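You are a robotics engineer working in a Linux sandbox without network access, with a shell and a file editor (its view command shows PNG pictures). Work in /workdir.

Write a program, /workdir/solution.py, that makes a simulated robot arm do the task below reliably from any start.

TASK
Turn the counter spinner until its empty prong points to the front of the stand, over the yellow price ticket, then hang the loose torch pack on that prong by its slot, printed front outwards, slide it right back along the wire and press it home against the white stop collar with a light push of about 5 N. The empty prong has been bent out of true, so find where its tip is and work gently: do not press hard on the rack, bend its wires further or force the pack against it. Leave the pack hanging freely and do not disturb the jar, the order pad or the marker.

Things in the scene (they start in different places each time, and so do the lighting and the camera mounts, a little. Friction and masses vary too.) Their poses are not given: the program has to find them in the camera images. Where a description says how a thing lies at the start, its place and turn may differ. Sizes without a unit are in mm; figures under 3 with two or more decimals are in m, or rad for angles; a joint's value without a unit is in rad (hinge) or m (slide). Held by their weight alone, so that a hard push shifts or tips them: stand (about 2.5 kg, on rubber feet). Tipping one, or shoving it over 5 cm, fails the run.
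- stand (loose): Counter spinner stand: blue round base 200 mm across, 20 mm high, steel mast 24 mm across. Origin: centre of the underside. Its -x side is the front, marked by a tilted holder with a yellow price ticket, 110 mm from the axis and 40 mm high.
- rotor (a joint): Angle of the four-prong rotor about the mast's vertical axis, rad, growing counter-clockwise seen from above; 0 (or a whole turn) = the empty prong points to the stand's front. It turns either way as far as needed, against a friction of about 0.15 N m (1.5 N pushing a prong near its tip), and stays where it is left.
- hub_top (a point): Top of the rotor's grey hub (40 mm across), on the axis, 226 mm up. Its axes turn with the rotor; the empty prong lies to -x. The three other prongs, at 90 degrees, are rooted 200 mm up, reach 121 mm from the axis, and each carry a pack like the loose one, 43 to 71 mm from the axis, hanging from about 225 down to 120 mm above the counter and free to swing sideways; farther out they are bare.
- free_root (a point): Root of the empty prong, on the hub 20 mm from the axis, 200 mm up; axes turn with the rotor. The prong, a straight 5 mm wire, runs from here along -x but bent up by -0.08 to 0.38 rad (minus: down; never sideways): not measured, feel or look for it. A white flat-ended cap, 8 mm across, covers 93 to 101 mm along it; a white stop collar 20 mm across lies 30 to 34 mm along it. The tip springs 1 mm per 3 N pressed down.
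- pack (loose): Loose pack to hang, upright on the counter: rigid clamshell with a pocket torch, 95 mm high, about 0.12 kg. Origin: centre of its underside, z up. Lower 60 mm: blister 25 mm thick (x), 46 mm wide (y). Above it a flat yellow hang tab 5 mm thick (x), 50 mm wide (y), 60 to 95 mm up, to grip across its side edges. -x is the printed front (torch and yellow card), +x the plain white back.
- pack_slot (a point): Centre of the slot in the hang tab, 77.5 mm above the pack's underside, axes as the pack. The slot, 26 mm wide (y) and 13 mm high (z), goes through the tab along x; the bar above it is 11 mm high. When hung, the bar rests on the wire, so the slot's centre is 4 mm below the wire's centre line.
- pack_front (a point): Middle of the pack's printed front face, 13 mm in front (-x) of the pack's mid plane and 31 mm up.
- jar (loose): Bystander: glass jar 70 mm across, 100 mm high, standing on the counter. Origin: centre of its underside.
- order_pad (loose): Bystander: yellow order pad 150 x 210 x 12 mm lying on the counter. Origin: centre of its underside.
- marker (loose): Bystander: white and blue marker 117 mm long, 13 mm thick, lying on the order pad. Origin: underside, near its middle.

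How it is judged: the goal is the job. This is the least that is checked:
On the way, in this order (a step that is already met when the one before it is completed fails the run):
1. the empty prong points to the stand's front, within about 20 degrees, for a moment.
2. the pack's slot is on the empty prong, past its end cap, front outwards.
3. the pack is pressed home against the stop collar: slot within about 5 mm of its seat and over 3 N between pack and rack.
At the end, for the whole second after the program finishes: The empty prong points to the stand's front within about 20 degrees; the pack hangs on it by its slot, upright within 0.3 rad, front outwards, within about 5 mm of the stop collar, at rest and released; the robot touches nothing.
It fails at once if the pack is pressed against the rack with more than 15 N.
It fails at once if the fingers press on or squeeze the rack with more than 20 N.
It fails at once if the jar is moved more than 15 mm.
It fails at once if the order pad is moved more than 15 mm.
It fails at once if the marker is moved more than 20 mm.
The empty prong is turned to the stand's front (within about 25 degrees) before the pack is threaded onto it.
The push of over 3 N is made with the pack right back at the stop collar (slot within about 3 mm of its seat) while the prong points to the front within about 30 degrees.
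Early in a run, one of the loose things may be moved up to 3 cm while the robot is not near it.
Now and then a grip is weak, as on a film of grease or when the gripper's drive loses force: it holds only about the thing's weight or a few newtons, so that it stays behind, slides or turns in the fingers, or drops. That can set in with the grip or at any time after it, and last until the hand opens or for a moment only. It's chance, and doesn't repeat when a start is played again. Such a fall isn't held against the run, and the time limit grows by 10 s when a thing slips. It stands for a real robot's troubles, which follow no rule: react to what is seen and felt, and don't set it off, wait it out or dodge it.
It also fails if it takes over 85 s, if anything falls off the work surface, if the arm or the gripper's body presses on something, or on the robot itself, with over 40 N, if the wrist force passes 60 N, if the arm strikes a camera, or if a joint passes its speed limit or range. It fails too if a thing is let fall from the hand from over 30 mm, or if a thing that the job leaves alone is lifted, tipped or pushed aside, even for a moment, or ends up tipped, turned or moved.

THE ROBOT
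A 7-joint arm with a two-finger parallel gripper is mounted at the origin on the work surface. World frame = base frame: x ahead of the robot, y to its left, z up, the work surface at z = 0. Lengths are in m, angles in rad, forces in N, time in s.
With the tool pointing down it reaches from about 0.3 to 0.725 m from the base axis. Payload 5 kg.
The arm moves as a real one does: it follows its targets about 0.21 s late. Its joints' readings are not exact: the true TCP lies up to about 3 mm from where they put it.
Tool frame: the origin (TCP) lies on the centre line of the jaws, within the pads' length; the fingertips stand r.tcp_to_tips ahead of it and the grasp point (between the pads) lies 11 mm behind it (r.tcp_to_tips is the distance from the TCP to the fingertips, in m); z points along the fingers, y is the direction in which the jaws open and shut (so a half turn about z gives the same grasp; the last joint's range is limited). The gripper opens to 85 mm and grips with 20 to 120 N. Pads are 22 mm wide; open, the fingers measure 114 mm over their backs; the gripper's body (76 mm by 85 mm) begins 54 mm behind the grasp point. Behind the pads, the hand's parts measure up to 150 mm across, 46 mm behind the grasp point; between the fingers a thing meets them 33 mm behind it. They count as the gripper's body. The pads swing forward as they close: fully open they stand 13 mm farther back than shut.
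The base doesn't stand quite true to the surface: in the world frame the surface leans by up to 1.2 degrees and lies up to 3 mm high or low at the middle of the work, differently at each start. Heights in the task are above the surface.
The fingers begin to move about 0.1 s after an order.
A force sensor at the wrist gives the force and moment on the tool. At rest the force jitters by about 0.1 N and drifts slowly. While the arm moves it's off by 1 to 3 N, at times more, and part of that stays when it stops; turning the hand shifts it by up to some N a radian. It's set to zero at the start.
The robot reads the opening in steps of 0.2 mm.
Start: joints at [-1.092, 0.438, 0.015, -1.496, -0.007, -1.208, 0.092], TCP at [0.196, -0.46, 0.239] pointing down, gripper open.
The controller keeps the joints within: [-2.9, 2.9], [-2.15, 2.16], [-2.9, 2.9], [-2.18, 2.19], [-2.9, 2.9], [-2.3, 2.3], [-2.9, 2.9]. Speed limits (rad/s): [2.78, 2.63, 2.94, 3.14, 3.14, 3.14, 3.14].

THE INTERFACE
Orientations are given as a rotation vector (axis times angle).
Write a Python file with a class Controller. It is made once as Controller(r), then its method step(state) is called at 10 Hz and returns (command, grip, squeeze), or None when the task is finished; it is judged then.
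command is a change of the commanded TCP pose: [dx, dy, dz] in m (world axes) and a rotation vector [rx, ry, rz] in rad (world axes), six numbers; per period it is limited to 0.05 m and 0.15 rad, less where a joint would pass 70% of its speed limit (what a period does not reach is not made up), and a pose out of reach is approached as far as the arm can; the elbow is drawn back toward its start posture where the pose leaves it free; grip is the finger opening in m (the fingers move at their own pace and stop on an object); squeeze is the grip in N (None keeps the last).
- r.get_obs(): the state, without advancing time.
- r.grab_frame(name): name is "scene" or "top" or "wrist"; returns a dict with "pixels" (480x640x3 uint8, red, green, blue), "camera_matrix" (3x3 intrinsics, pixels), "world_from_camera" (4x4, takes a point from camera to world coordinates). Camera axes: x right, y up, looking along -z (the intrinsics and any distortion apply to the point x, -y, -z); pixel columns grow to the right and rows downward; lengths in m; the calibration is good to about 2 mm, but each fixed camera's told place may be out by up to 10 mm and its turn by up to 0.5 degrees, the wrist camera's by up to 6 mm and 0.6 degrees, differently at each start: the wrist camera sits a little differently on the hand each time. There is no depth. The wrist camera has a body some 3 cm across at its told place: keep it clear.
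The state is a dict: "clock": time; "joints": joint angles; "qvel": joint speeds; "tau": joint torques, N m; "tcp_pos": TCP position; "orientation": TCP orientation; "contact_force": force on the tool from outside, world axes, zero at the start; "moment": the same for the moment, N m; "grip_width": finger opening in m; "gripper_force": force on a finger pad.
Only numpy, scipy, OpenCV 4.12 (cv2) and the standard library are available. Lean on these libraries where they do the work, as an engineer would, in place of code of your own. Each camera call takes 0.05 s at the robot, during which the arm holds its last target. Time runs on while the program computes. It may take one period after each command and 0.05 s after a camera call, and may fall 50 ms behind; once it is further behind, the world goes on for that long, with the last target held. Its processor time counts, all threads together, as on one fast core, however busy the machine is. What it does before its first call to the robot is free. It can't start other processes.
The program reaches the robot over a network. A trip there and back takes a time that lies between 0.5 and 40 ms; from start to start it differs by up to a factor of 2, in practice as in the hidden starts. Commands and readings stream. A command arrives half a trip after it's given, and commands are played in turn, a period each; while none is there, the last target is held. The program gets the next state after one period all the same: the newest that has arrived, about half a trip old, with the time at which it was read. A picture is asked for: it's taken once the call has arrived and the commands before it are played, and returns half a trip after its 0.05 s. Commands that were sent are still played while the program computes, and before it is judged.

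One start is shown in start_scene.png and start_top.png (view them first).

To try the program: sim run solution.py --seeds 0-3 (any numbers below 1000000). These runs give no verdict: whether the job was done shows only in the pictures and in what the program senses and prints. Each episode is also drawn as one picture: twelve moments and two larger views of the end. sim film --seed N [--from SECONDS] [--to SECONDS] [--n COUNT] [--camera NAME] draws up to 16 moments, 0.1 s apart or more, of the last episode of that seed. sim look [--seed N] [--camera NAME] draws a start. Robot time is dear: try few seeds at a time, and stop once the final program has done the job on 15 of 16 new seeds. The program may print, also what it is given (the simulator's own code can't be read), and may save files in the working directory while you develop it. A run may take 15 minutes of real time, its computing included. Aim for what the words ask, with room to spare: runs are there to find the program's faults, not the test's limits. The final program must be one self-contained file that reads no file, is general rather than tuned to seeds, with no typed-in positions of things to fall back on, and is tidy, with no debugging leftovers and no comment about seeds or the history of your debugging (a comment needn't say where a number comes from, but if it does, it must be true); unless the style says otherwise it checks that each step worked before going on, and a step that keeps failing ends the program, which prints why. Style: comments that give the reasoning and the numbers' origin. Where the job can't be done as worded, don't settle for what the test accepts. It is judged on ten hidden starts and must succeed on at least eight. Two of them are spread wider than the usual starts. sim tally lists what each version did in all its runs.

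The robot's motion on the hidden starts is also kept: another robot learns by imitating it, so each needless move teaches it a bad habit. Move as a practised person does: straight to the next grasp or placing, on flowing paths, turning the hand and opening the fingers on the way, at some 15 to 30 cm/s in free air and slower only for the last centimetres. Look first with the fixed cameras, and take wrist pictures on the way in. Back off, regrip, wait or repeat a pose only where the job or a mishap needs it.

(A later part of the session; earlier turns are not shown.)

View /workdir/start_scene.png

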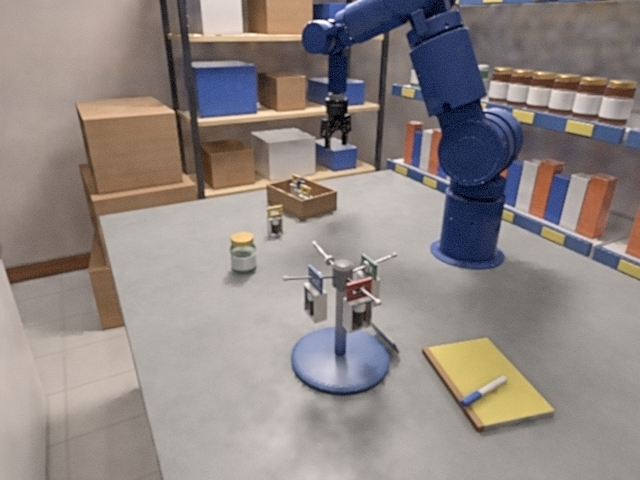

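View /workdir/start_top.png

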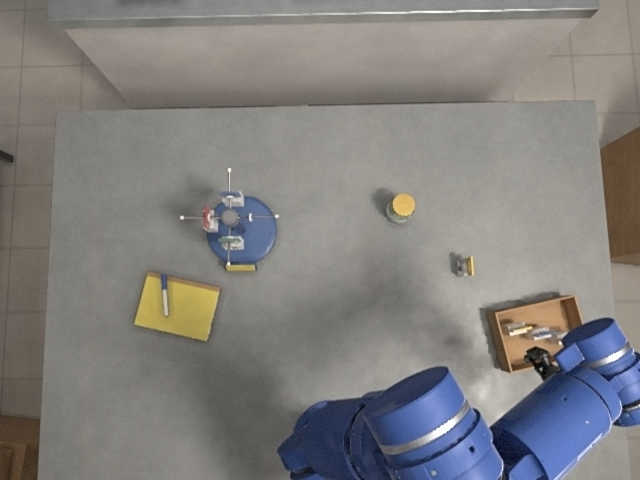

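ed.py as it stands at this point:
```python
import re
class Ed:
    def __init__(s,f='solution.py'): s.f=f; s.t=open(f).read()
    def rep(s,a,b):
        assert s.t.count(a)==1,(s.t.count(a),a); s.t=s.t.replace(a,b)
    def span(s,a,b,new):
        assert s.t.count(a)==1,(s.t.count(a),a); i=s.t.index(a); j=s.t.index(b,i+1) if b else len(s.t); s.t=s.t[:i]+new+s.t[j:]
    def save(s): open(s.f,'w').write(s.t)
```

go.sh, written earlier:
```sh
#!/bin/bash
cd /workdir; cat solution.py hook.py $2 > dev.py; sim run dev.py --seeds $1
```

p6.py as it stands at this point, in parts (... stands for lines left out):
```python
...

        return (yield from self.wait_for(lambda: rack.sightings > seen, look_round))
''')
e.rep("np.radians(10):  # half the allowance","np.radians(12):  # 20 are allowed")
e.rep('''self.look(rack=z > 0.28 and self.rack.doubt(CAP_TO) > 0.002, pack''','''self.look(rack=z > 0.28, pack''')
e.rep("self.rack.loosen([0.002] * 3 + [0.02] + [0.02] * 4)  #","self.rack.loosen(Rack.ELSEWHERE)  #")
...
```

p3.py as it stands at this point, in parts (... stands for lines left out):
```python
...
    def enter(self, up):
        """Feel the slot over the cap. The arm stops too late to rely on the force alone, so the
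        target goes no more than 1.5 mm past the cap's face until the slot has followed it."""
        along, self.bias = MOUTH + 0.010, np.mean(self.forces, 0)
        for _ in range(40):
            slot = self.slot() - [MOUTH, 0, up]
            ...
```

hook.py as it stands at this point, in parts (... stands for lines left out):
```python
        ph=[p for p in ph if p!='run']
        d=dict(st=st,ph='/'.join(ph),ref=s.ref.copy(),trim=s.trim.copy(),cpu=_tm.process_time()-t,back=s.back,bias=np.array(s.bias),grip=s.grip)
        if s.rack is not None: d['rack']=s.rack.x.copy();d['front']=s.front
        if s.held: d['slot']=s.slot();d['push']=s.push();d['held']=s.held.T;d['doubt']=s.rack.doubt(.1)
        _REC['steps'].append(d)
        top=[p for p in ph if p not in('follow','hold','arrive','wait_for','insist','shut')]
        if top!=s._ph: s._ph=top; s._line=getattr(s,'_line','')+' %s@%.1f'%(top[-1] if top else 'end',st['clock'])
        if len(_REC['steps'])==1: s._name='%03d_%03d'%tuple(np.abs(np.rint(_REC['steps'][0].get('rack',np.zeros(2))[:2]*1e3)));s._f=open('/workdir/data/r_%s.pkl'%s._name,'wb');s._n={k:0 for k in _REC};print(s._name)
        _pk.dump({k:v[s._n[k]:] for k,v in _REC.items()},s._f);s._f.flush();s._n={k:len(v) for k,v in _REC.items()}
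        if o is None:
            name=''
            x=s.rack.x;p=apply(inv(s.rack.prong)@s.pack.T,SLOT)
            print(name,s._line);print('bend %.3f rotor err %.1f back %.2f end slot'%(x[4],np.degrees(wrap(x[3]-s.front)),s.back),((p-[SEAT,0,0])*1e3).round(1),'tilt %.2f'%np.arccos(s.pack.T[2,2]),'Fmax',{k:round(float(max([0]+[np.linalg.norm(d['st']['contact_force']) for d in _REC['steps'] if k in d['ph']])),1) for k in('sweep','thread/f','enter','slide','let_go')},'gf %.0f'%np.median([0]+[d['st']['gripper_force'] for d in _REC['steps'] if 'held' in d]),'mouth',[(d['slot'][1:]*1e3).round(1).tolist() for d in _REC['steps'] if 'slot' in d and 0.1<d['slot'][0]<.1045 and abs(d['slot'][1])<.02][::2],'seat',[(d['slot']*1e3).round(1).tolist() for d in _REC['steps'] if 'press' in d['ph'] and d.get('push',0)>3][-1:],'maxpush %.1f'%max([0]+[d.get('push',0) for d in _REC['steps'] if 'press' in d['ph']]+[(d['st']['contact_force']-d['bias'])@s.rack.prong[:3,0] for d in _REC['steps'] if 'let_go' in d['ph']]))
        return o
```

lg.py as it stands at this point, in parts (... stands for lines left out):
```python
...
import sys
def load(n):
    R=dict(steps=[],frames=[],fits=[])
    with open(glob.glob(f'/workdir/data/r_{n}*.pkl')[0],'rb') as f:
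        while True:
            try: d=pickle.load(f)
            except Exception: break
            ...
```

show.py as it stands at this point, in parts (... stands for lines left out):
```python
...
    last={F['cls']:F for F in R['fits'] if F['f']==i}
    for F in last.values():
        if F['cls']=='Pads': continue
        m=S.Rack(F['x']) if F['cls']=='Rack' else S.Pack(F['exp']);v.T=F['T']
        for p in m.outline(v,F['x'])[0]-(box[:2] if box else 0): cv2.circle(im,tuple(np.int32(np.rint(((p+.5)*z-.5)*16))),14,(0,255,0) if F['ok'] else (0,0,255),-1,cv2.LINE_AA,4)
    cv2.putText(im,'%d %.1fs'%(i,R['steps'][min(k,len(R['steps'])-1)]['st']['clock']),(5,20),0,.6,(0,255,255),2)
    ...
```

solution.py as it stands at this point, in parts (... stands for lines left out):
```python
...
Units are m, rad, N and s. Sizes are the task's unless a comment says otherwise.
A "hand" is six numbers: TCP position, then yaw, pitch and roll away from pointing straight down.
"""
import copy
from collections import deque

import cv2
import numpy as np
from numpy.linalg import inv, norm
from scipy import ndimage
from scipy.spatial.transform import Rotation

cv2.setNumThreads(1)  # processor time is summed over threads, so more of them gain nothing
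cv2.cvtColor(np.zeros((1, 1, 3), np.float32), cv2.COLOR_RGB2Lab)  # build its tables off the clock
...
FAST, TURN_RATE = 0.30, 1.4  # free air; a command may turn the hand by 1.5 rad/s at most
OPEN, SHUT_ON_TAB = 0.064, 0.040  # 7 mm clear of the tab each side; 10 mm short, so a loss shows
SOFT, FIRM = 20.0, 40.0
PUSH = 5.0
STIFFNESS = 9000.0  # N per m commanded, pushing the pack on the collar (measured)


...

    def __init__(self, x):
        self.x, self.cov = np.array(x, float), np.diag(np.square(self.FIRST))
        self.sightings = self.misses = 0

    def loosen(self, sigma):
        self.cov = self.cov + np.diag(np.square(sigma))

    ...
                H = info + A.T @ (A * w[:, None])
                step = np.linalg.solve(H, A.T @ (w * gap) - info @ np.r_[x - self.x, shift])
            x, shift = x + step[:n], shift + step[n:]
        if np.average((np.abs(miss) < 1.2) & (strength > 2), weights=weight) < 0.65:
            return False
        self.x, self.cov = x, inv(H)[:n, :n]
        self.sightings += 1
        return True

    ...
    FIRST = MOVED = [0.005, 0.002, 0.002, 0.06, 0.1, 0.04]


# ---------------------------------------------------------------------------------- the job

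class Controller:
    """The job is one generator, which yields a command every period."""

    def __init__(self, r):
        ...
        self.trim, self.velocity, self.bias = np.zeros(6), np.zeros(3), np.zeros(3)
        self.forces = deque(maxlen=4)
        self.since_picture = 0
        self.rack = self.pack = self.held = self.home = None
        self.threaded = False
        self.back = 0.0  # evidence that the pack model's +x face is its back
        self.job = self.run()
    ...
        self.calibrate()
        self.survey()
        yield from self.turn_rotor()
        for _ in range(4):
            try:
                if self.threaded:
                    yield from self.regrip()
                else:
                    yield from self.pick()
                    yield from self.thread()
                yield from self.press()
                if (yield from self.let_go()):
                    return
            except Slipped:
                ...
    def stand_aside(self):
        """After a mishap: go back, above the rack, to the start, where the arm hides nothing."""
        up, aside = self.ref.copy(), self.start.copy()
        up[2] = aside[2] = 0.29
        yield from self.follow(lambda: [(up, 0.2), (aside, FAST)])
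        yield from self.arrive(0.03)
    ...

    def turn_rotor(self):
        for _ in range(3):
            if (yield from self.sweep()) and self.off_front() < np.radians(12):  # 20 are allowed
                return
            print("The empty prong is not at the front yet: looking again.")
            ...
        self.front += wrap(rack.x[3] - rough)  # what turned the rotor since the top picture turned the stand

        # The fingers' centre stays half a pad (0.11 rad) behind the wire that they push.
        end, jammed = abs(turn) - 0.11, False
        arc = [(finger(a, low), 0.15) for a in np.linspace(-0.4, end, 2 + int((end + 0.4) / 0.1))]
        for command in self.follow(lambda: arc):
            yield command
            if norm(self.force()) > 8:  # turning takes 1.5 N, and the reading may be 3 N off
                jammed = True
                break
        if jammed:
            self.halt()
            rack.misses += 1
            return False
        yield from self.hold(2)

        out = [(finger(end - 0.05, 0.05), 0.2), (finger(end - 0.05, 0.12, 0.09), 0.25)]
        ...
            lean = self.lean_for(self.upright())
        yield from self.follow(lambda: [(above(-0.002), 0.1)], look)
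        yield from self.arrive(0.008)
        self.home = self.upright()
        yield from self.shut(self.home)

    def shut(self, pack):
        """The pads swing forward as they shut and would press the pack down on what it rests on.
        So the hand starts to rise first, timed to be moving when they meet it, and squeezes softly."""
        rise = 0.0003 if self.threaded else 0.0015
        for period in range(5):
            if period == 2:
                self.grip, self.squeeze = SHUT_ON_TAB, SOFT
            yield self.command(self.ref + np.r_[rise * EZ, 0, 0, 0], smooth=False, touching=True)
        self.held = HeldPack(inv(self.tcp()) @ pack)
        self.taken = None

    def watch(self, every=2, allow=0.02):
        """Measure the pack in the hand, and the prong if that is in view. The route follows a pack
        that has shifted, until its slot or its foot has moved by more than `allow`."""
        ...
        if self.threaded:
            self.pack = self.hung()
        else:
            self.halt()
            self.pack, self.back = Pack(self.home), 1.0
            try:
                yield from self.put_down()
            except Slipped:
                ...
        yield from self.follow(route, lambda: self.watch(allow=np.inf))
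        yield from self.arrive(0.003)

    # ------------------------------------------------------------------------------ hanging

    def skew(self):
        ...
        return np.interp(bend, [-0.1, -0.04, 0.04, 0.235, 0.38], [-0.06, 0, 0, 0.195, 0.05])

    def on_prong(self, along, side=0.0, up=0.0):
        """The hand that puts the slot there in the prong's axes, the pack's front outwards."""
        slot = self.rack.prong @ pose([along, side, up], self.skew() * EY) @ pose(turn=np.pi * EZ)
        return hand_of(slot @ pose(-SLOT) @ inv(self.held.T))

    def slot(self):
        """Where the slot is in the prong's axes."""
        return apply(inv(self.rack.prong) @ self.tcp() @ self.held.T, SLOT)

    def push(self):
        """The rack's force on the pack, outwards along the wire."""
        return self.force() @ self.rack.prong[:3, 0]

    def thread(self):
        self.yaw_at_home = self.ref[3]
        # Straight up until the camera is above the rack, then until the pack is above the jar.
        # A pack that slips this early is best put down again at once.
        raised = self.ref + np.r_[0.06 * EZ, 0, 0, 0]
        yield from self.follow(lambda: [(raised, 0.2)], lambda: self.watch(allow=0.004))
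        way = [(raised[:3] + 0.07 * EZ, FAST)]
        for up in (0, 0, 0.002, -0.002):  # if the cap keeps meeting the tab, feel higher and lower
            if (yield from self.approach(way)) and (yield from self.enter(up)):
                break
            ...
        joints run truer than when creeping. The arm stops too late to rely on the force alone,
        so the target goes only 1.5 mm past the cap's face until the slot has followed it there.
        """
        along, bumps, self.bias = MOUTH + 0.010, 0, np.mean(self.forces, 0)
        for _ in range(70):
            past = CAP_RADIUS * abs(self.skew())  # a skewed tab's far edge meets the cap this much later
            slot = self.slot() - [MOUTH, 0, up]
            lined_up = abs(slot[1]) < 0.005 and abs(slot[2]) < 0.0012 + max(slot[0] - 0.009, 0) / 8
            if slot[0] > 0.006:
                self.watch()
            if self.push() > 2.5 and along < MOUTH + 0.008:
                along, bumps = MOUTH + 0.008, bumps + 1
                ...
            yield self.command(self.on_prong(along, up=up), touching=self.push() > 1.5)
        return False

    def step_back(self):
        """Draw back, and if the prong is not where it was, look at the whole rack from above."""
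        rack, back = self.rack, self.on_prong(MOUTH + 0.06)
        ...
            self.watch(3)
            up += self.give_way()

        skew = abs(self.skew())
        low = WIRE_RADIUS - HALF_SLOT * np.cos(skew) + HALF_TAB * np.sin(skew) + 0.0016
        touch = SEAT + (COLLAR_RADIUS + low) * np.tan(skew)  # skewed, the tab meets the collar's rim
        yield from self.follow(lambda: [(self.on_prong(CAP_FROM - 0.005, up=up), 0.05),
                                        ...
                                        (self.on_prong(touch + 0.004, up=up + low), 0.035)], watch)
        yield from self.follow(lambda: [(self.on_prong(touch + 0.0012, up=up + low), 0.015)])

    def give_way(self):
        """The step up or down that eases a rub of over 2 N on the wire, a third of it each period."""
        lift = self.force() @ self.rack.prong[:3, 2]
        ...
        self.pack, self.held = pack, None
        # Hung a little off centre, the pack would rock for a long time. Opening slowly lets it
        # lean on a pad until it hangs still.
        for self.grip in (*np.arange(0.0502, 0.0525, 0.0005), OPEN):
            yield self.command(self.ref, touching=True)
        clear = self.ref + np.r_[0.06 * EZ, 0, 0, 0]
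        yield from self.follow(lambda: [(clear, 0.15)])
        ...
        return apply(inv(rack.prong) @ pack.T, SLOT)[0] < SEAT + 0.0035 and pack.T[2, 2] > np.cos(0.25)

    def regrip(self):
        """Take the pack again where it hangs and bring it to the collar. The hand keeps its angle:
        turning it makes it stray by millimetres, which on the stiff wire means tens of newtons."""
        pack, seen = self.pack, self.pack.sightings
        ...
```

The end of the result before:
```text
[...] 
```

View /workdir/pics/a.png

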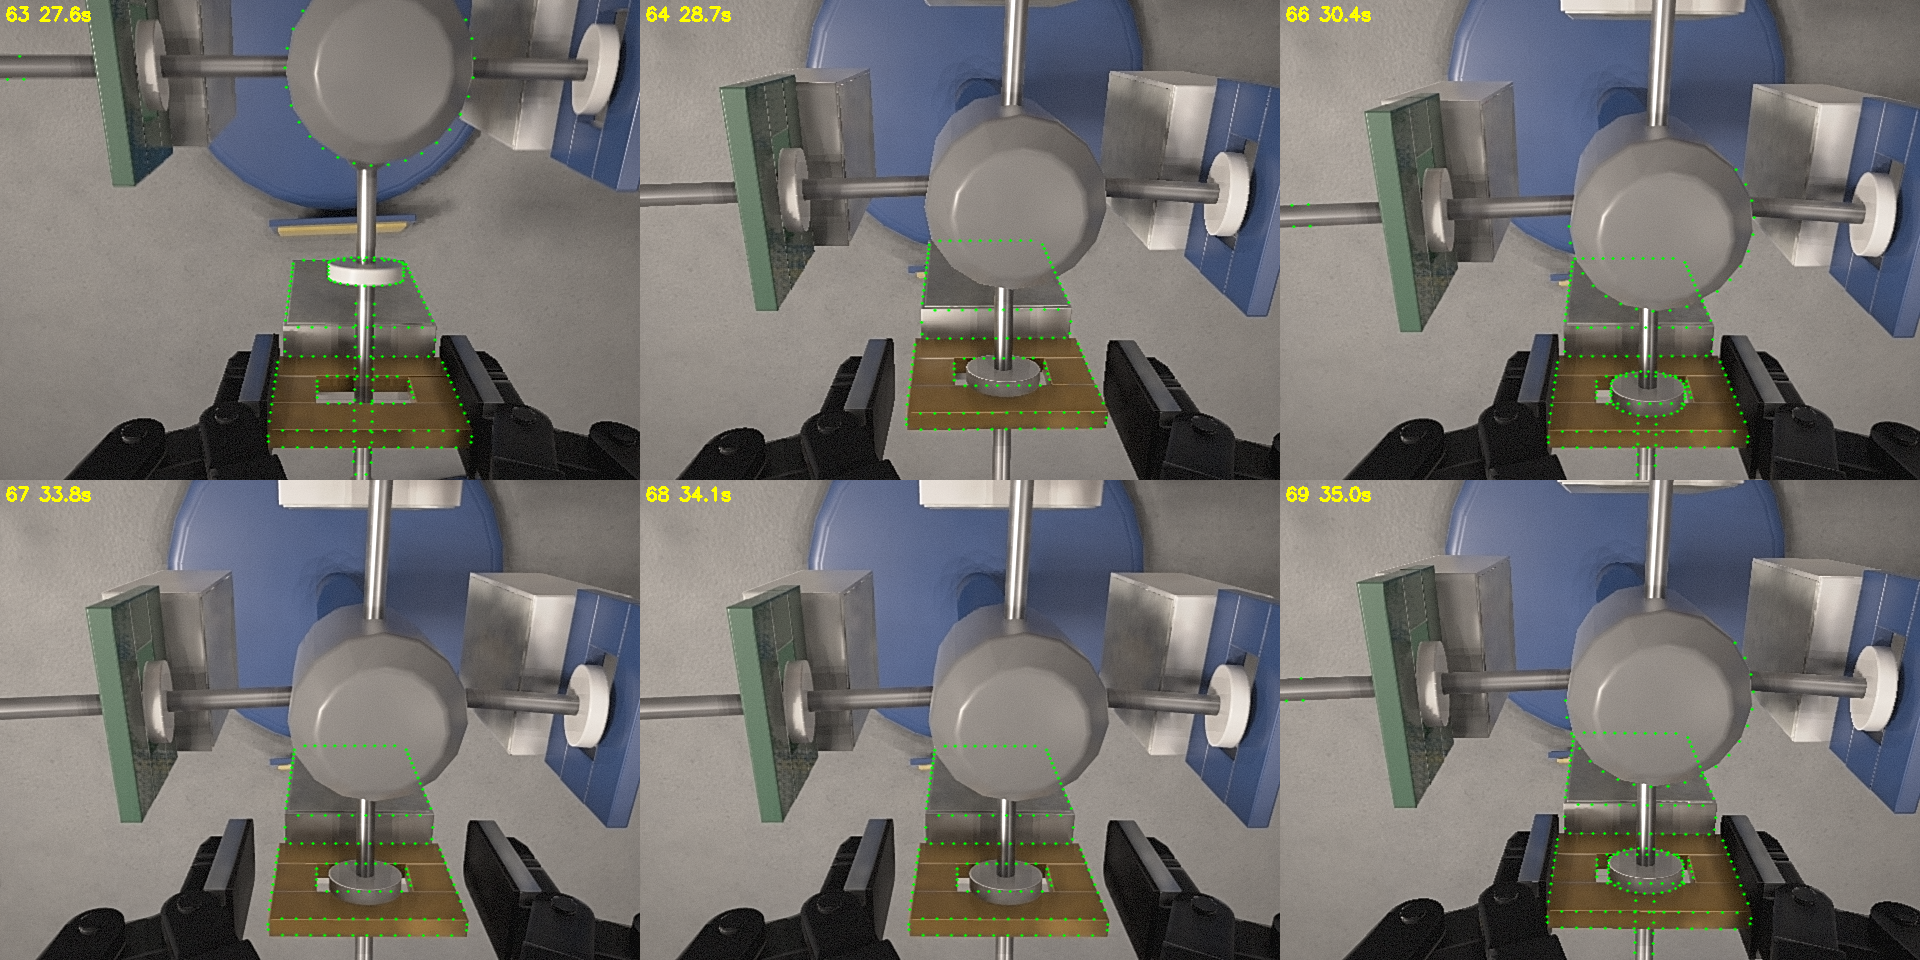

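```bash
cd /workdir && export OPENBLAS_NUM_THREADS=1; cat kin.py | head -60; python3 -c "
from lg import *
import solution as S
R=load('475_016')
n,f,k=R['frames'][0];s=R['steps'][0]['st']
print(n,(np.linalg.inv(S.pose(s['tcp_pos'],s['orientation']))@S.View(f).T).round(3),f['camera_matrix'])
import glob
for p in sorted(glob.glob('data/r_*.pkl')):
  R=load(p[7:-4]); d=[d for d in R['steps'] if 'shut' in d['ph']][0]; print(p,d['ref'].round(2),d['st']['joints'].round(2))
"; grep -n "tcp_to_tips" *.py | head -5; cat dbg.py
```

```text
from common import *
from scipy.optimize import least_squares
E=[pickle.load(open(f,'rb')) for f in sorted(glob.glob('data/e1*'))]
S=[s for e in E for s,_,_ in e[0]][::3]
def fk(q,d,sg):
    R=np.eye(3);p=np.zeros(3)
    for i,ax in enumerate('zyzyzyz'):
        R=R@Rot.from_euler(ax,q[i]*sg[i]).as_matrix()
        if i%2==0:p=p+R[:,2]*d[i//2]
    return p
import itertools
best=[]
for s in itertools.product([1,-1],repeat=4):
    sg=[1,1,s[0],s[1],s[2],s[3],1]
    A=np.array([[fk(x['joints'],np.eye(4)[k],sg) for k in range(4)] for x in S]).transpose(0,2,1).reshape(-1,4)
    b=np.ravel([x['tcp_pos'] for x in S]); d=np.linalg.lstsq(A,b,rcond=None)[0]; best.append((np.std(A@d-b),sg,d))
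best.sort(key=lambda x:x[0]);print(best[:2])
d=best[0][2]; m=np.sqrt(d[1]**2+d[2]**2+2*d[1]*d[2]*np.cos(2.18));print(m)
for z in(.08,.19,.22,.26,.33):
    h=z+d[3]-d[0];print(z,np.sqrt(max(m*m-h*h,0)),np.sqrt((d[1]+d[2])**2-h*h))
wrist [[-0.    -0.953 -0.302  0.078]
 [ 1.    -0.    -0.    -0.012]
 [ 0.    -0.302  0.953 -0.135]
 [ 0.     0.     0.     1.   ]] [[511.2534   0.     318.691 ]
 [  0.     511.2534 244.5921]
 [  0.       0.       1.    ]]
data/r_463_196.pkl [ 0.4  -0.2   0.06 -3.35  0.   -0.02] [-0.15  0.73 -0.35 -1.72  0.37 -0.76  2.66]
data/r_475_016.pkl [ 0.46 -0.22  0.06 -2.25  0.02 -0.01] [-0.25  0.76 -0.2  -1.57  0.22 -0.84  1.71]
data/r_490_085.pkl [ 0.68 -0.19  0.07  2.2   0.01 -0.01] [-0.39  1.01  0.43 -0.94 -0.38 -1.25 -2.23]
data/r_505_097.pkl [ 0.38 -0.29  0.06 -2.95 -0.01 -0.02] [-0.4   0.74 -0.26 -1.63  0.24 -0.82  2.18]
data/r_559_109.pkl [ 0.52 -0.12  0.07 -2.54 -0.   -0.01] [-0.04  0.79 -0.19 -1.49  0.18 -0.89  2.24]
data/r_580_154.pkl [ 0.63 -0.15  0.06  0.93 -0.02  0.  ] [-0.3   0.9   0.25 -1.18 -0.2  -1.08 -0.98]
data/r_586_157.pkl [ 0.53 -0.3   0.07  0.49  0.01 -0.  ] [-0.51  0.84  0.13 -1.31 -0.12 -1.01 -0.86]
data/r_610_043.pkl [ 0.61 -0.17  0.06 -3.25  0.02 -0.01] [-0.07  1.03 -0.31 -1.05  0.31 -1.09  2.86]
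data/r_625_002.pkl [ 0.57 -0.22  0.06 -0.58  0.01  0.01] [-0.33  0.86  0.06 -1.27 -0.04 -1.02  0.31]
data/r_637_022.pkl [ 0.68 -0.17  0.07 -0.74 -0.01  0.01] [-0.24  1.04  0.17 -0.87 -0.15 -1.23  0.63]
dev.py:657:        pads = Pads(self.state["grip_width"], self.r.tcp_to_tips)
dev.py:1133:    def __init__(s,r): s.r=r; s.tcp_to_tips=r.tcp_to_tips
grab.py:10:        print(k,r.tcp_to_tips,[a for a in dir(r) if a[0]!='_'])
hook.py:17:    def __init__(s,r): s.r=r; s.tcp_to_tips=r.tcp_to_tips
p4.py:84:        pads = Pads(self.state["grip_width"], self.r.tcp_to_tips)
from common import *
def draw(frame,m,z=1,box=None):
    im=frame['pixels'][...,::-1].copy()
    if box: im=im[box[1]:box[3],box[0]:box[2]]
    im=cv2.resize(im,None,fx=z,fy=z,interpolation=cv2.INTER_CUBIC)
    if m.dbg:
        uv,n,res,good=m.dbg[:4]
        for p,g in zip(uv-(box[:2] if box else 0),good): cv2.circle(im,tuple(np.int32(np.rint(((p+.5)*z-.5)*16))),16,(0,255,0) if g else (0,0,255),-1,cv2.LINE_AA,4)
    return im
def sheet(ims,n,name='pics/a.png'):
    ims=list(ims)
    while len(ims)%n: ims.append(ims[0]*0)
    cv2.imwrite(name,np.vstack([np.hstack(ims[i:i+n]) for i in range(0,len(ims),n)]))
```

```bash
cd /workdir && cp solution.py v4.py && cat > p7.py <<'E'
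from ed import Ed
e=Ed()
e.rep("from scipy.spatial.transform import Rotation\n","from scipy.spatial.distance import cdist\nfrom scipy.spatial.transform import Rotation\n")
e.rep("PUSH = 5.0\n","ABOVE_RACK = 0.29  # TCP height; the steepest prong's cap reaches 0.24\nPUSH = 5.0\n")
e.rep("        self.sightings = self.misses = 0\n","        self.sightings = self.misses = 0\n        self.match = 0.0  # share of the outline that lay on edges in the last good fit\n")
e.rep("""        if np.average((np.abs(miss) < 1.2) & (strength > 2), weights=weight) < 0.65:
            return False
        self.x, self.cov = x, inv(H)[:n, :n]
""","""        match = np.average((np.abs(miss) < 1.2) & (strength > 2), weights=weight)
        if match < 0.65:
            return False
        self.x, self.cov, self.match = x, inv(H)[:n, :n], match
""")
e.rep('''

# ---------------------------------------------------------------------------------- the job
''','''

class FallenPack(Pack):
    """The pack on the counter any way up, so x is in world axes."""
    FIRST = MOVED = [0.012, 0.012, 0.006, 0.05, 0.05, 0.2]
    # Standing, on a face and on an edge; the wire frame's two faces are alike.
    RESTS = pose(), pose(0.0125 * EZ, np.pi / 2 * EY), pose(0.023 * EZ, np.pi / 2 * EX)

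    def frames(self, x):
        slot = apply(self.expected, SLOT)
        return [pose(slot + x[:3], x[3:]) @ pose(-slot) @ self.expected]


def find_fallen(wrist, spot):
    """Fit the pack, lying every way it can, to the yellow patches nearest to where it fell."""
    b = wrist.lab[..., 2]
    yellow = cv2.morphologyEx((b > np.median(b) + 15).astype(np.uint8), cv2.MORPH_CLOSE, np.ones((7, 7)))
    to_ray = wrist.T[:3, :3] @ inv(wrist.K)

    def at_height(uv, z):
        ray = to_ray @ [*uv, 1]
        return wrist.eye + ray * (z - wrist.eye[2]) / ray[2]

    # From above the rack a tab covers 200 px edge on and 2500 px flat; the order pad is far larger.
    patches = [cv2.minAreaRect(c) for c in cv2.findContours(yellow, cv2.RETR_EXTERNAL, cv2.CHAIN_APPROX_SIMPLE)[0]
               if 100 < cv2.contourArea(c) < 10000]
    for patch in sorted(patches, key=lambda p: norm(at_height(p[0], 0) - spot))[:3]:
        box, packs = cv2.boxPoints(patch), []
        side = heading(at_height(box[1], 0) - at_height(box[0], 0))
        for rest, quarter in itertools.product(FallenPack.RESTS, range(4)):
            T = pose(turn=(side + quarter * np.pi / 2) * EZ) @ rest
            slot = apply(T, SLOT)
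            packs.append(FallenPack(pose(at_height(patch[0], slot[2]) - slot) @ T))
            packs[-1].track(wrist)
        best = max(packs, key=lambda pack: pack.match)
        if best.match > 0.75:
            return best
    return None


# ---------------------------------------------------------------------------------- the job
''')
e.rep("import copy\n","import copy\nimport itertools\n")
e.rep("""        self.rack = self.pack = self.held = self.home = None
""","""        self.told_mount = self.mount = self.lens = None  # set by calibrate()
        self.rack = self.pack = self.front = None  # set by survey()
        self.home = self.yaw_at_home = None  # the pack's pose and the hand's yaw where it was picked
        self.held = self.taken = None  # the pack in the hand, and its slot and foot as first seen there
""")
e.rep("""        for _ in range(4):
            try:
                if self.threaded:
                    yield from self.regrip()
                else:
                    yield from self.pick()
                    yield from self.thread()
                yield from self.press()
""","""        for _ in range(7):  # about as many regrips as the time allows
            try:
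                if self.threaded:
                    yield from self.regrip()
                else:
                    while self.pack.T[2, 2] < 0.7:
                        yield from self.stand_up()
                    yield from self.pick()
                    yield from self.thread()
                yield from self.press()
""")
e.rep("up[2] = aside[2] = 0.29","up[2] = aside[2] = ABOVE_RACK")
e.rep("np.radians(12):","np.radians(10):")
e.rep("end, jammed = abs(turn) - 0.11, False","end = abs(turn) - 0.11")
e.rep("""                jammed = True
                break
        if jammed:
            self.halt()
            rack.misses += 1
            return False
""","""                self.halt()
                rack.misses += 1
                return False
""")
e.rep('''        self.home = self.upright()
        yield from self.shut(self.home)

    def shut(self, pack):''','''        self.home, self.yaw_at_home = self.upright(), self.ref[3]
        yield from self.shut(self.home)

    def shut(self, pack, width=SHUT_ON_TAB):''')
e.rep("self.grip, self.squeeze = SHUT_ON_TAB, SOFT","self.grip, self.squeeze = width, SOFT")
e.span("    def watch(self, every=2, allow=0.02):","    # ------------------------------------------------------------------------------ hanging",'''    def check_grip(self):
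        """The fingers are told to shut 10 mm past the pack, so they close in if it has gone."""
        if self.state["grip_width"] < self.grip + 0.005:
            raise Slipped

    def measure(self, every):
        """Find the pack in the hand, and the prong if that is in view. Returns how far the pack's
        slot or foot has moved in the hand since it was taken."""
        self.check_grip()
        prong = self.in_view(self.rack.along([0.035, 0.07, 0.095], [0])).any()
        if self.since_picture < (min(every, 2) if prong and not self.threaded else every):
            return 0.0
        view = self.picture()
        close_up = view.placed(self.mount)
        close_up.solids = [(self.mount @ inv(view.T) @ T, box) for T, box in self.rack.solids]
        if not self.held.track(close_up, True):
            return np.inf if self.held.misses > 2 else 0.0
        if prong:
            uv, normal = self.held.outline(close_up, self.held.x)[:2]
            along = 10 * normal[:, ::-1] * [1, -1]
            cv2.polylines(view.busy, np.stack([uv - along, uv + along], 1).astype(np.int32), False, 1, 9)
            self.rack.track(view)
        ends = apply(self.held.T, np.array([SLOT, 0 * SLOT]))
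        if self.taken is None:
            self.taken, self.squeeze = ends, FIRM
        return norm(ends - self.taken, axis=1).max()

    def watch(self, every=2, allow=0.02):
        """The route follows a pack that has shifted by up to `allow`, while the fingers still grip."""
        limp = self.squeeze == FIRM and self.state["gripper_force"] < SOFT / 2
        if limp or self.measure(every) > allow:
            raise Slipped

    # ------------------------------------------------------------------------------ mishaps

    def recover(self):
        """Get the pack to rest on something, let go of it and find it again."""
        if self.threaded:
            self.pack = self.hung()
        else:
            self.halt()
            self.pack, self.back = Pack(self.home), 1.0
            with contextlib.suppress(Slipped):  # it may have gone already
                yield from self.put_down()
        spot = self.tcp()[:3, 3] * [1, 1, 0]
        self.grip, self.held = OPEN, None
        yield from self.hold(3)
        if not self.threaded:
            at_home = norm(spot[:2] - self.home[:2, 3]) < 0.04
            if not (at_home and (yield from self.wait_for(lambda: self.pack.sightings, lambda: self.look(pack=True)))):
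                yield from self.search_counter(spot)

    def put_down(self):
        start = self.ref

        def above(height):
            return hand_of(pose(height * EZ) @ self.home @ inv(self.held.T), self.yaw_at_home)

        def route():
            far = norm(start[:2] - self.home[:2, 3]) > 0.03
            way = self.round_rack(start, above(0.13)) + [(above(0.13), FAST)] if far else []
            return way + [(above(0.012), 0.2), (above(0.002), 0.06)]

        yield from self.follow(route, lambda: self.measure(2))
        yield from self.arrive(0.003)

    def search_counter(self, spot):
        """Look down on where the pack fell. The picture is wider than it is high, so if the pack
        is not in it, turn the hand a quarter turn and look once more."""
        print("The pack has fallen: looking for it.")
        up = np.r_[self.ref[:2], ABOVE_RACK, self.ref[3:]]
        yield from self.follow(lambda: [(up, 0.25)])
        for turn in (0, -np.sign(up[3] - heading(spot)) * np.pi / 2):
            over = np.r_[spot[:2], ABOVE_RACK, up[3] + turn, 0, 0]
            yield from self.follow(lambda: [(over, FAST)])
            yield from self.arrive(0.02)
            self.pack, self.back = find_fallen(self.picture(), spot), 0.0
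            if self.pack:
                return
        raise Failure("the fallen pack is not to be seen")

    def clear_of_rack(self, hand):
        """Whether the hand can go straight down to there: seen from above, its body and fingers
        (circles of 55 mm about these points) and the camera (30 mm) miss the prongs."""
        parts = np.array([[0, -0.02, -0.05], [0, 0.02, -0.05], [0, 0, -0.12], [0, 0, -0.2], self.mount[:3, 3]])
        wires = self.rack.along(np.linspace(0, CAP_TO, 11))
        gaps = cdist(apply(hand_pose(hand), parts)[:, :2], wires[:, :2]).min(1)
        return all(gaps > [0.055] * 4 + [0.030])

    def stand_up(self):
        """Stand a lying pack where it stood at the start, to be picked up by its tab again.

        The quarter turn is shared: the hand takes the blister leaning 35 degrees towards the tab and
        sets it down leaning 55 degrees the other way. If the rack is in the way of that, the hand
        comes straight down and only lays the pack out there, for a second go.
        """
        pack, seen = self.pack, self.pack.sightings
        up = np.rint(pack.T[2, :3] / np.abs(pack.T[2, :3]).max() * 0.51)  # the pack's axis that points up
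        jaws = np.cross(EZ, up)
        thickness, width = 2 * np.abs([up, jaws]) @ BLISTER[1]

        def grasp(lean, way):
            """In the pack's axes, with the pads' lowest corner 4 mm above the counter."""
            T, fingers = np.eye(4), -up * np.cos(lean) - EZ * np.sin(lean)
            height = 0.004 + self.r.tcp_to_tips * np.cos(lean) + 0.011 * np.sin(lean)
            T[:3] = np.c_[np.cross(way * jaws, fingers), way * jaws, fingers, 0.035 * EZ + (height - thickness / 2) * up]
            return T

        grasps = [(lean, grasp(lean, way)) for lean in (0.6, 0.0) for way in (1, -1)]
        grasps = [(lean, T) for lean, T in grasps if self.clear_of_rack(hand_of(pack.T @ T))]
        if not grasps:
            raise Failure("the pack has fallen under the rack, out of the hand's reach")
        lean, T = min(grasps, key=lambda g: (-g[0], abs(hand_of(pack.T @ g[1])[3] - heading(pack.T[:3, 3]))))

        def above(place, height):
            return hand_of(pose(height * EZ) @ place @ T)

        def look():
            self.look(pack=True)

        self.grip = width + 0.025
        yield from self.follow(lambda: [(above(pack.T, 0.27), FAST)])
        yield from self.follow(lambda: [(above(pack.T, 0.04), 0.2), (above(pack.T, 0), 0.06)], look)
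        yield from self.insist(lambda: pack.sightings > seen, look, "the fallen pack")
        yield from self.arrive(0.005)
        yield from self.shut(pack.T, width - 0.010)
        T, self.squeeze = inv(self.held.T), FIRM

        # The hand leans sideways, where its wrist has most room, and away from the rack.
        away = heading(self.home[:3, 3]) + np.pi / 2 * np.sign(np.cross(self.rack.x[:3], self.home[:3, 3])[2])
        rest = pose(turn=-heading(up) * EZ)  # standing, the side that was up towards x
        if not lean:
            rest = pose(thickness / 2 * EZ, np.pi * EZ) @ pose(turn=-np.pi / 2 * EY) @ rest
        place = pose(self.home[:3, 3], away * EZ) @ rest
        route = [(above(pack.T, 0.27), 0.2), (above(place, 0.25), FAST),
                 (above(place, 0.015), 0.2), (above(place, 0.002), 0.04)]
        yield from self.follow(lambda: route, self.check_grip)
        yield from self.arrive(0.003)
        self.grip, self.held, self.pack = width + 0.025, None, FallenPack(place)
        yield from self.hold(3)
        yield from self.follow(lambda: [(above(place, 0.12 if lean else 0.27), 0.2)])

''')
e.rep("import copy\n","import contextlib\nimport copy\n")
e.rep('''        """The hand that puts the slot there in the prong's axes, the pack's front outwards."""
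        slot = self.rack.prong @ pose([along, side, up], self.skew() * EY) @ pose(turn=np.pi * EZ)
''','''        """The hand that puts the slot there in the prong's axes, the pack's front outwards.

        On the wire the hand keeps its angles: turning it makes it stray by millimetres, and
        near its root the wire pushes back with 10 N for each (measured).
        """
        slot = self.rack.prong @ pose([along, side, up], self.skew() * EY) @ pose(turn=np.pi * EZ)
        if self.threaded:
            return np.r_[slot[:3, 3] - hand_pose(self.ref)[:3, :3] @ apply(self.held.T, SLOT), self.ref[3:]]
''')
e.rep("        self.yaw_at_home = self.ref[3]\n        # Straight","        # Straight")
e.rep("for up in (0, 0, 0.002, -0.002):","for up in (0, 0, 0.002, -0.002, 0):")
e.rep("along, bumps, self.bias = MOUTH + 0.010, 0, np.mean(self.forces, 0)","along, self.bias = MOUTH + 0.010, np.mean(self.forces, 0)")
e.span("            if slot[0] > 0.006:\n                self.watch()","    def step_back(self):",'''            self.check_grip()
            if slot[0] > 0.006:
                self.watch()
            if self.push() > 2.5 and along < MOUTH + 0.008:
                yield self.command(self.on_prong(MOUTH + 0.008, up=up), smooth=False, touching=True)
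                return False
            if slot[0] < -0.0008 - past and along < MOUTH:
                return True
            if along != MOUTH + 0.008 or lined_up:
                stop = MOUTH + 0.008 if along > MOUTH + 0.008 and not lined_up else MOUTH - 0.0015 - past
                along = max(along - 0.0015, stop)
            yield self.command(self.on_prong(along, up=up), touching=self.push() > 1.5)
        return False

''')
e.span("        skew = abs(self.skew())\n        low","    def give_way(self):",'''        skew = np.arcsin(abs((inv(self.rack.prong) @ self.tcp() @ self.held.T)[2, 0]))
        low = WIRE_RADIUS - HALF_SLOT * np.cos(skew) + HALF_TAB * np.sin(skew) + 0.0016
        touch = SEAT + (COLLAR_RADIUS + low) * np.tan(skew)  # skewed, the tab meets the collar's rim
        stages = [(CAP_FROM - 0.005, 0, 0.05), (touch + 0.010, 0.8 * low, 0.07)]  # along, up, speed
        stages = [s for s in stages if s[0] < self.slot()[0]] + [(touch + 0.004, low, 0.035)]
        yield from self.follow(lambda: [(self.on_prong(at, up=up + z), v) for at, z, v in stages], watch)
        yield from self.follow(lambda: [(self.on_prong(touch + 0.0012, up=up + low), 0.015)])

''')
e.rep('''        for self.grip in (*np.arange(0.0502, 0.0525, 0.0005), OPEN):
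''','''        for width in (*np.arange(0.0502, 0.0525, 0.0005), OPEN):
            self.grip = width
''')
e.span('''        """Take the pack again where it hangs''',None,'''        """Take the pack again where it hangs, ease it off the wire and bring it to the collar."""
        pack, seen = self.pack, self.pack.sightings
        yield from self.insist(lambda: pack.sightings > seen + 1, lambda: self.look(pack=True), "the hung pack")
        reach = 0.011 * hand_pose(self.ref)[:3, 2]
        grasp = np.r_[apply(pack.T, SLOT) + reach, self.ref[3:]]
        yield from self.follow(lambda: [(grasp, 0.1)])
        yield from self.arrive(0.002)
        yield from self.shut(pack.T)
        yield from self.slide(0.0)
        yield from self.hold(3)  # so that the force is zeroed clear of the collar
''')
e.save()
h=open('hook.py').read()
h=h.replace("        _pk.dump({k:","        if s._f.tell()>55e6: s._part=getattr(s,'_part',0)+1;s._f=open('/workdir/data/r_%s.pkl%d'%(s._name,s._part),'wb')\n        _pk.dump({k:")
h=h.replace("s._n={k:0 for k in _REC};print(s._name)","s._n={k:0 for k in _REC};print(s._name);[_os.remove('/workdir/data/'+f) for f in _os.listdir('/workdir/data') if f.startswith('r_%s.pkl'%s._name) and f[-1]!='l']")
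h=h.replace("x=s.rack.x;p=apply(inv(s.rack.prong)@s.pack.T,SLOT)","s.pack=s.pack or Pack(np.eye(4));x=s.rack.x;p=apply(inv(s.rack.prong)@s.pack.T,SLOT)")
h=h.replace("'gf %.0f'%np.median([0]+[d['st']['gripper_force'] for d in _REC['steps'] if 'held' in d])","'gf',np.percentile([0]+[d['st']['gripper_force'] for d in _REC['steps'] if 'held' in d],[8,50]).round()")
h=h.replace("d['doubt']=s.rack.doubt(.1)","d['doubt']=s.rack.doubt(.1)\n        if s.pack: d['pack']=s.pack.T")
open('hook.py','w').write(h)
l=open('lg.py').read()
l=l.replace("    with open(glob.glob(f'/workdir/data/r_{n}*.pkl')[0],'rb') as f:\n","    for name in sorted(glob.glob(f'/workdir/data/r_{n}*.pkl*')):\n        f=open(name,'rb')\n")
open('lg.py','w').write(l)
s=open('show.py').read().replace("else S.Pack(F['exp'])","else getattr(S,F['cls'])(F['exp'])")
open('show.py','w').write(s)
E
python3 p7.py && cat > f2.py <<'E'
# fault: the fingers are opened once in the carry, so many periods after the first grip
_st=Controller.step;_c=[0]
def _step(s,st):
    o=_st(s,st)
    if s.held or _c[0]: _c[0]+=1
    n={'475':5,'580':14,'625':24,'586':36}.get(s._name[:3],12)
    if o is not None and n<=_c[0]<n+2: o=(o[0],0.054,o[2])
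    return o
Controller.step=_step
E
python3 -c "import solution" && ./go.sh 2,7 f2.py
```

```text
seed 2: stopped at 25.47 s: the force at the wrist passed 60 N (25.47 s, 0.77 s of it while the program computed)
  peaks (forces smoothed over 0.04 s; joint_speed as a share of its limit): {'wrist_N': 60.86, 'joint_speed': 0.68}
  printed:
    475_016
    The pack has slipped in the fingers.
    The pack has fallen: looking for it.
seed 7: ran (39.15 s, 0.69 s of it while the program computed)
  peaks (forces smoothed over 0.04 s; joint_speed as a share of its limit): {'wrist_N': 20.27, 'joint_speed': 0.69}
  printed:
    580_154
    The pack has slipped in the fingers.
    The pack has fallen: looking for it.
    The pack hangs against the collar.
      sweep@0.0 pick@6.8 thread@10.7 approach@11.2 put_down@12.6 recover@12.8 search_counter@13.1 stand_up@14.2 pick@24.0 thread@26.9 approach@27.5 enter@31.2 slide@32.7 press@34.3 let_go@36.4 end@37.8
    bend 0.321 rotor err 1.7 back -3.44 end slot [-1.4 -0.4 -3. ] tilt 0.13 Fmax {'sweep': 3.8, 'thread/f': 1.9, 'enter': 1.3, 'slide': 1.9, 'let_go': 4.8} gf [43. 45.] mouth [[0.2, -0.0], [-0.3, -0.2], [-0.3, -0.1], [-0.5, 0.3]] seat [[36.8, -0.1, -2.3]] maxpush 4.6
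seed 2 drawn, picture: /workdir/pics/film_47_2.png
seed 7 drawn, picture: /workdir/pics/film_47_7.png
2 run
```

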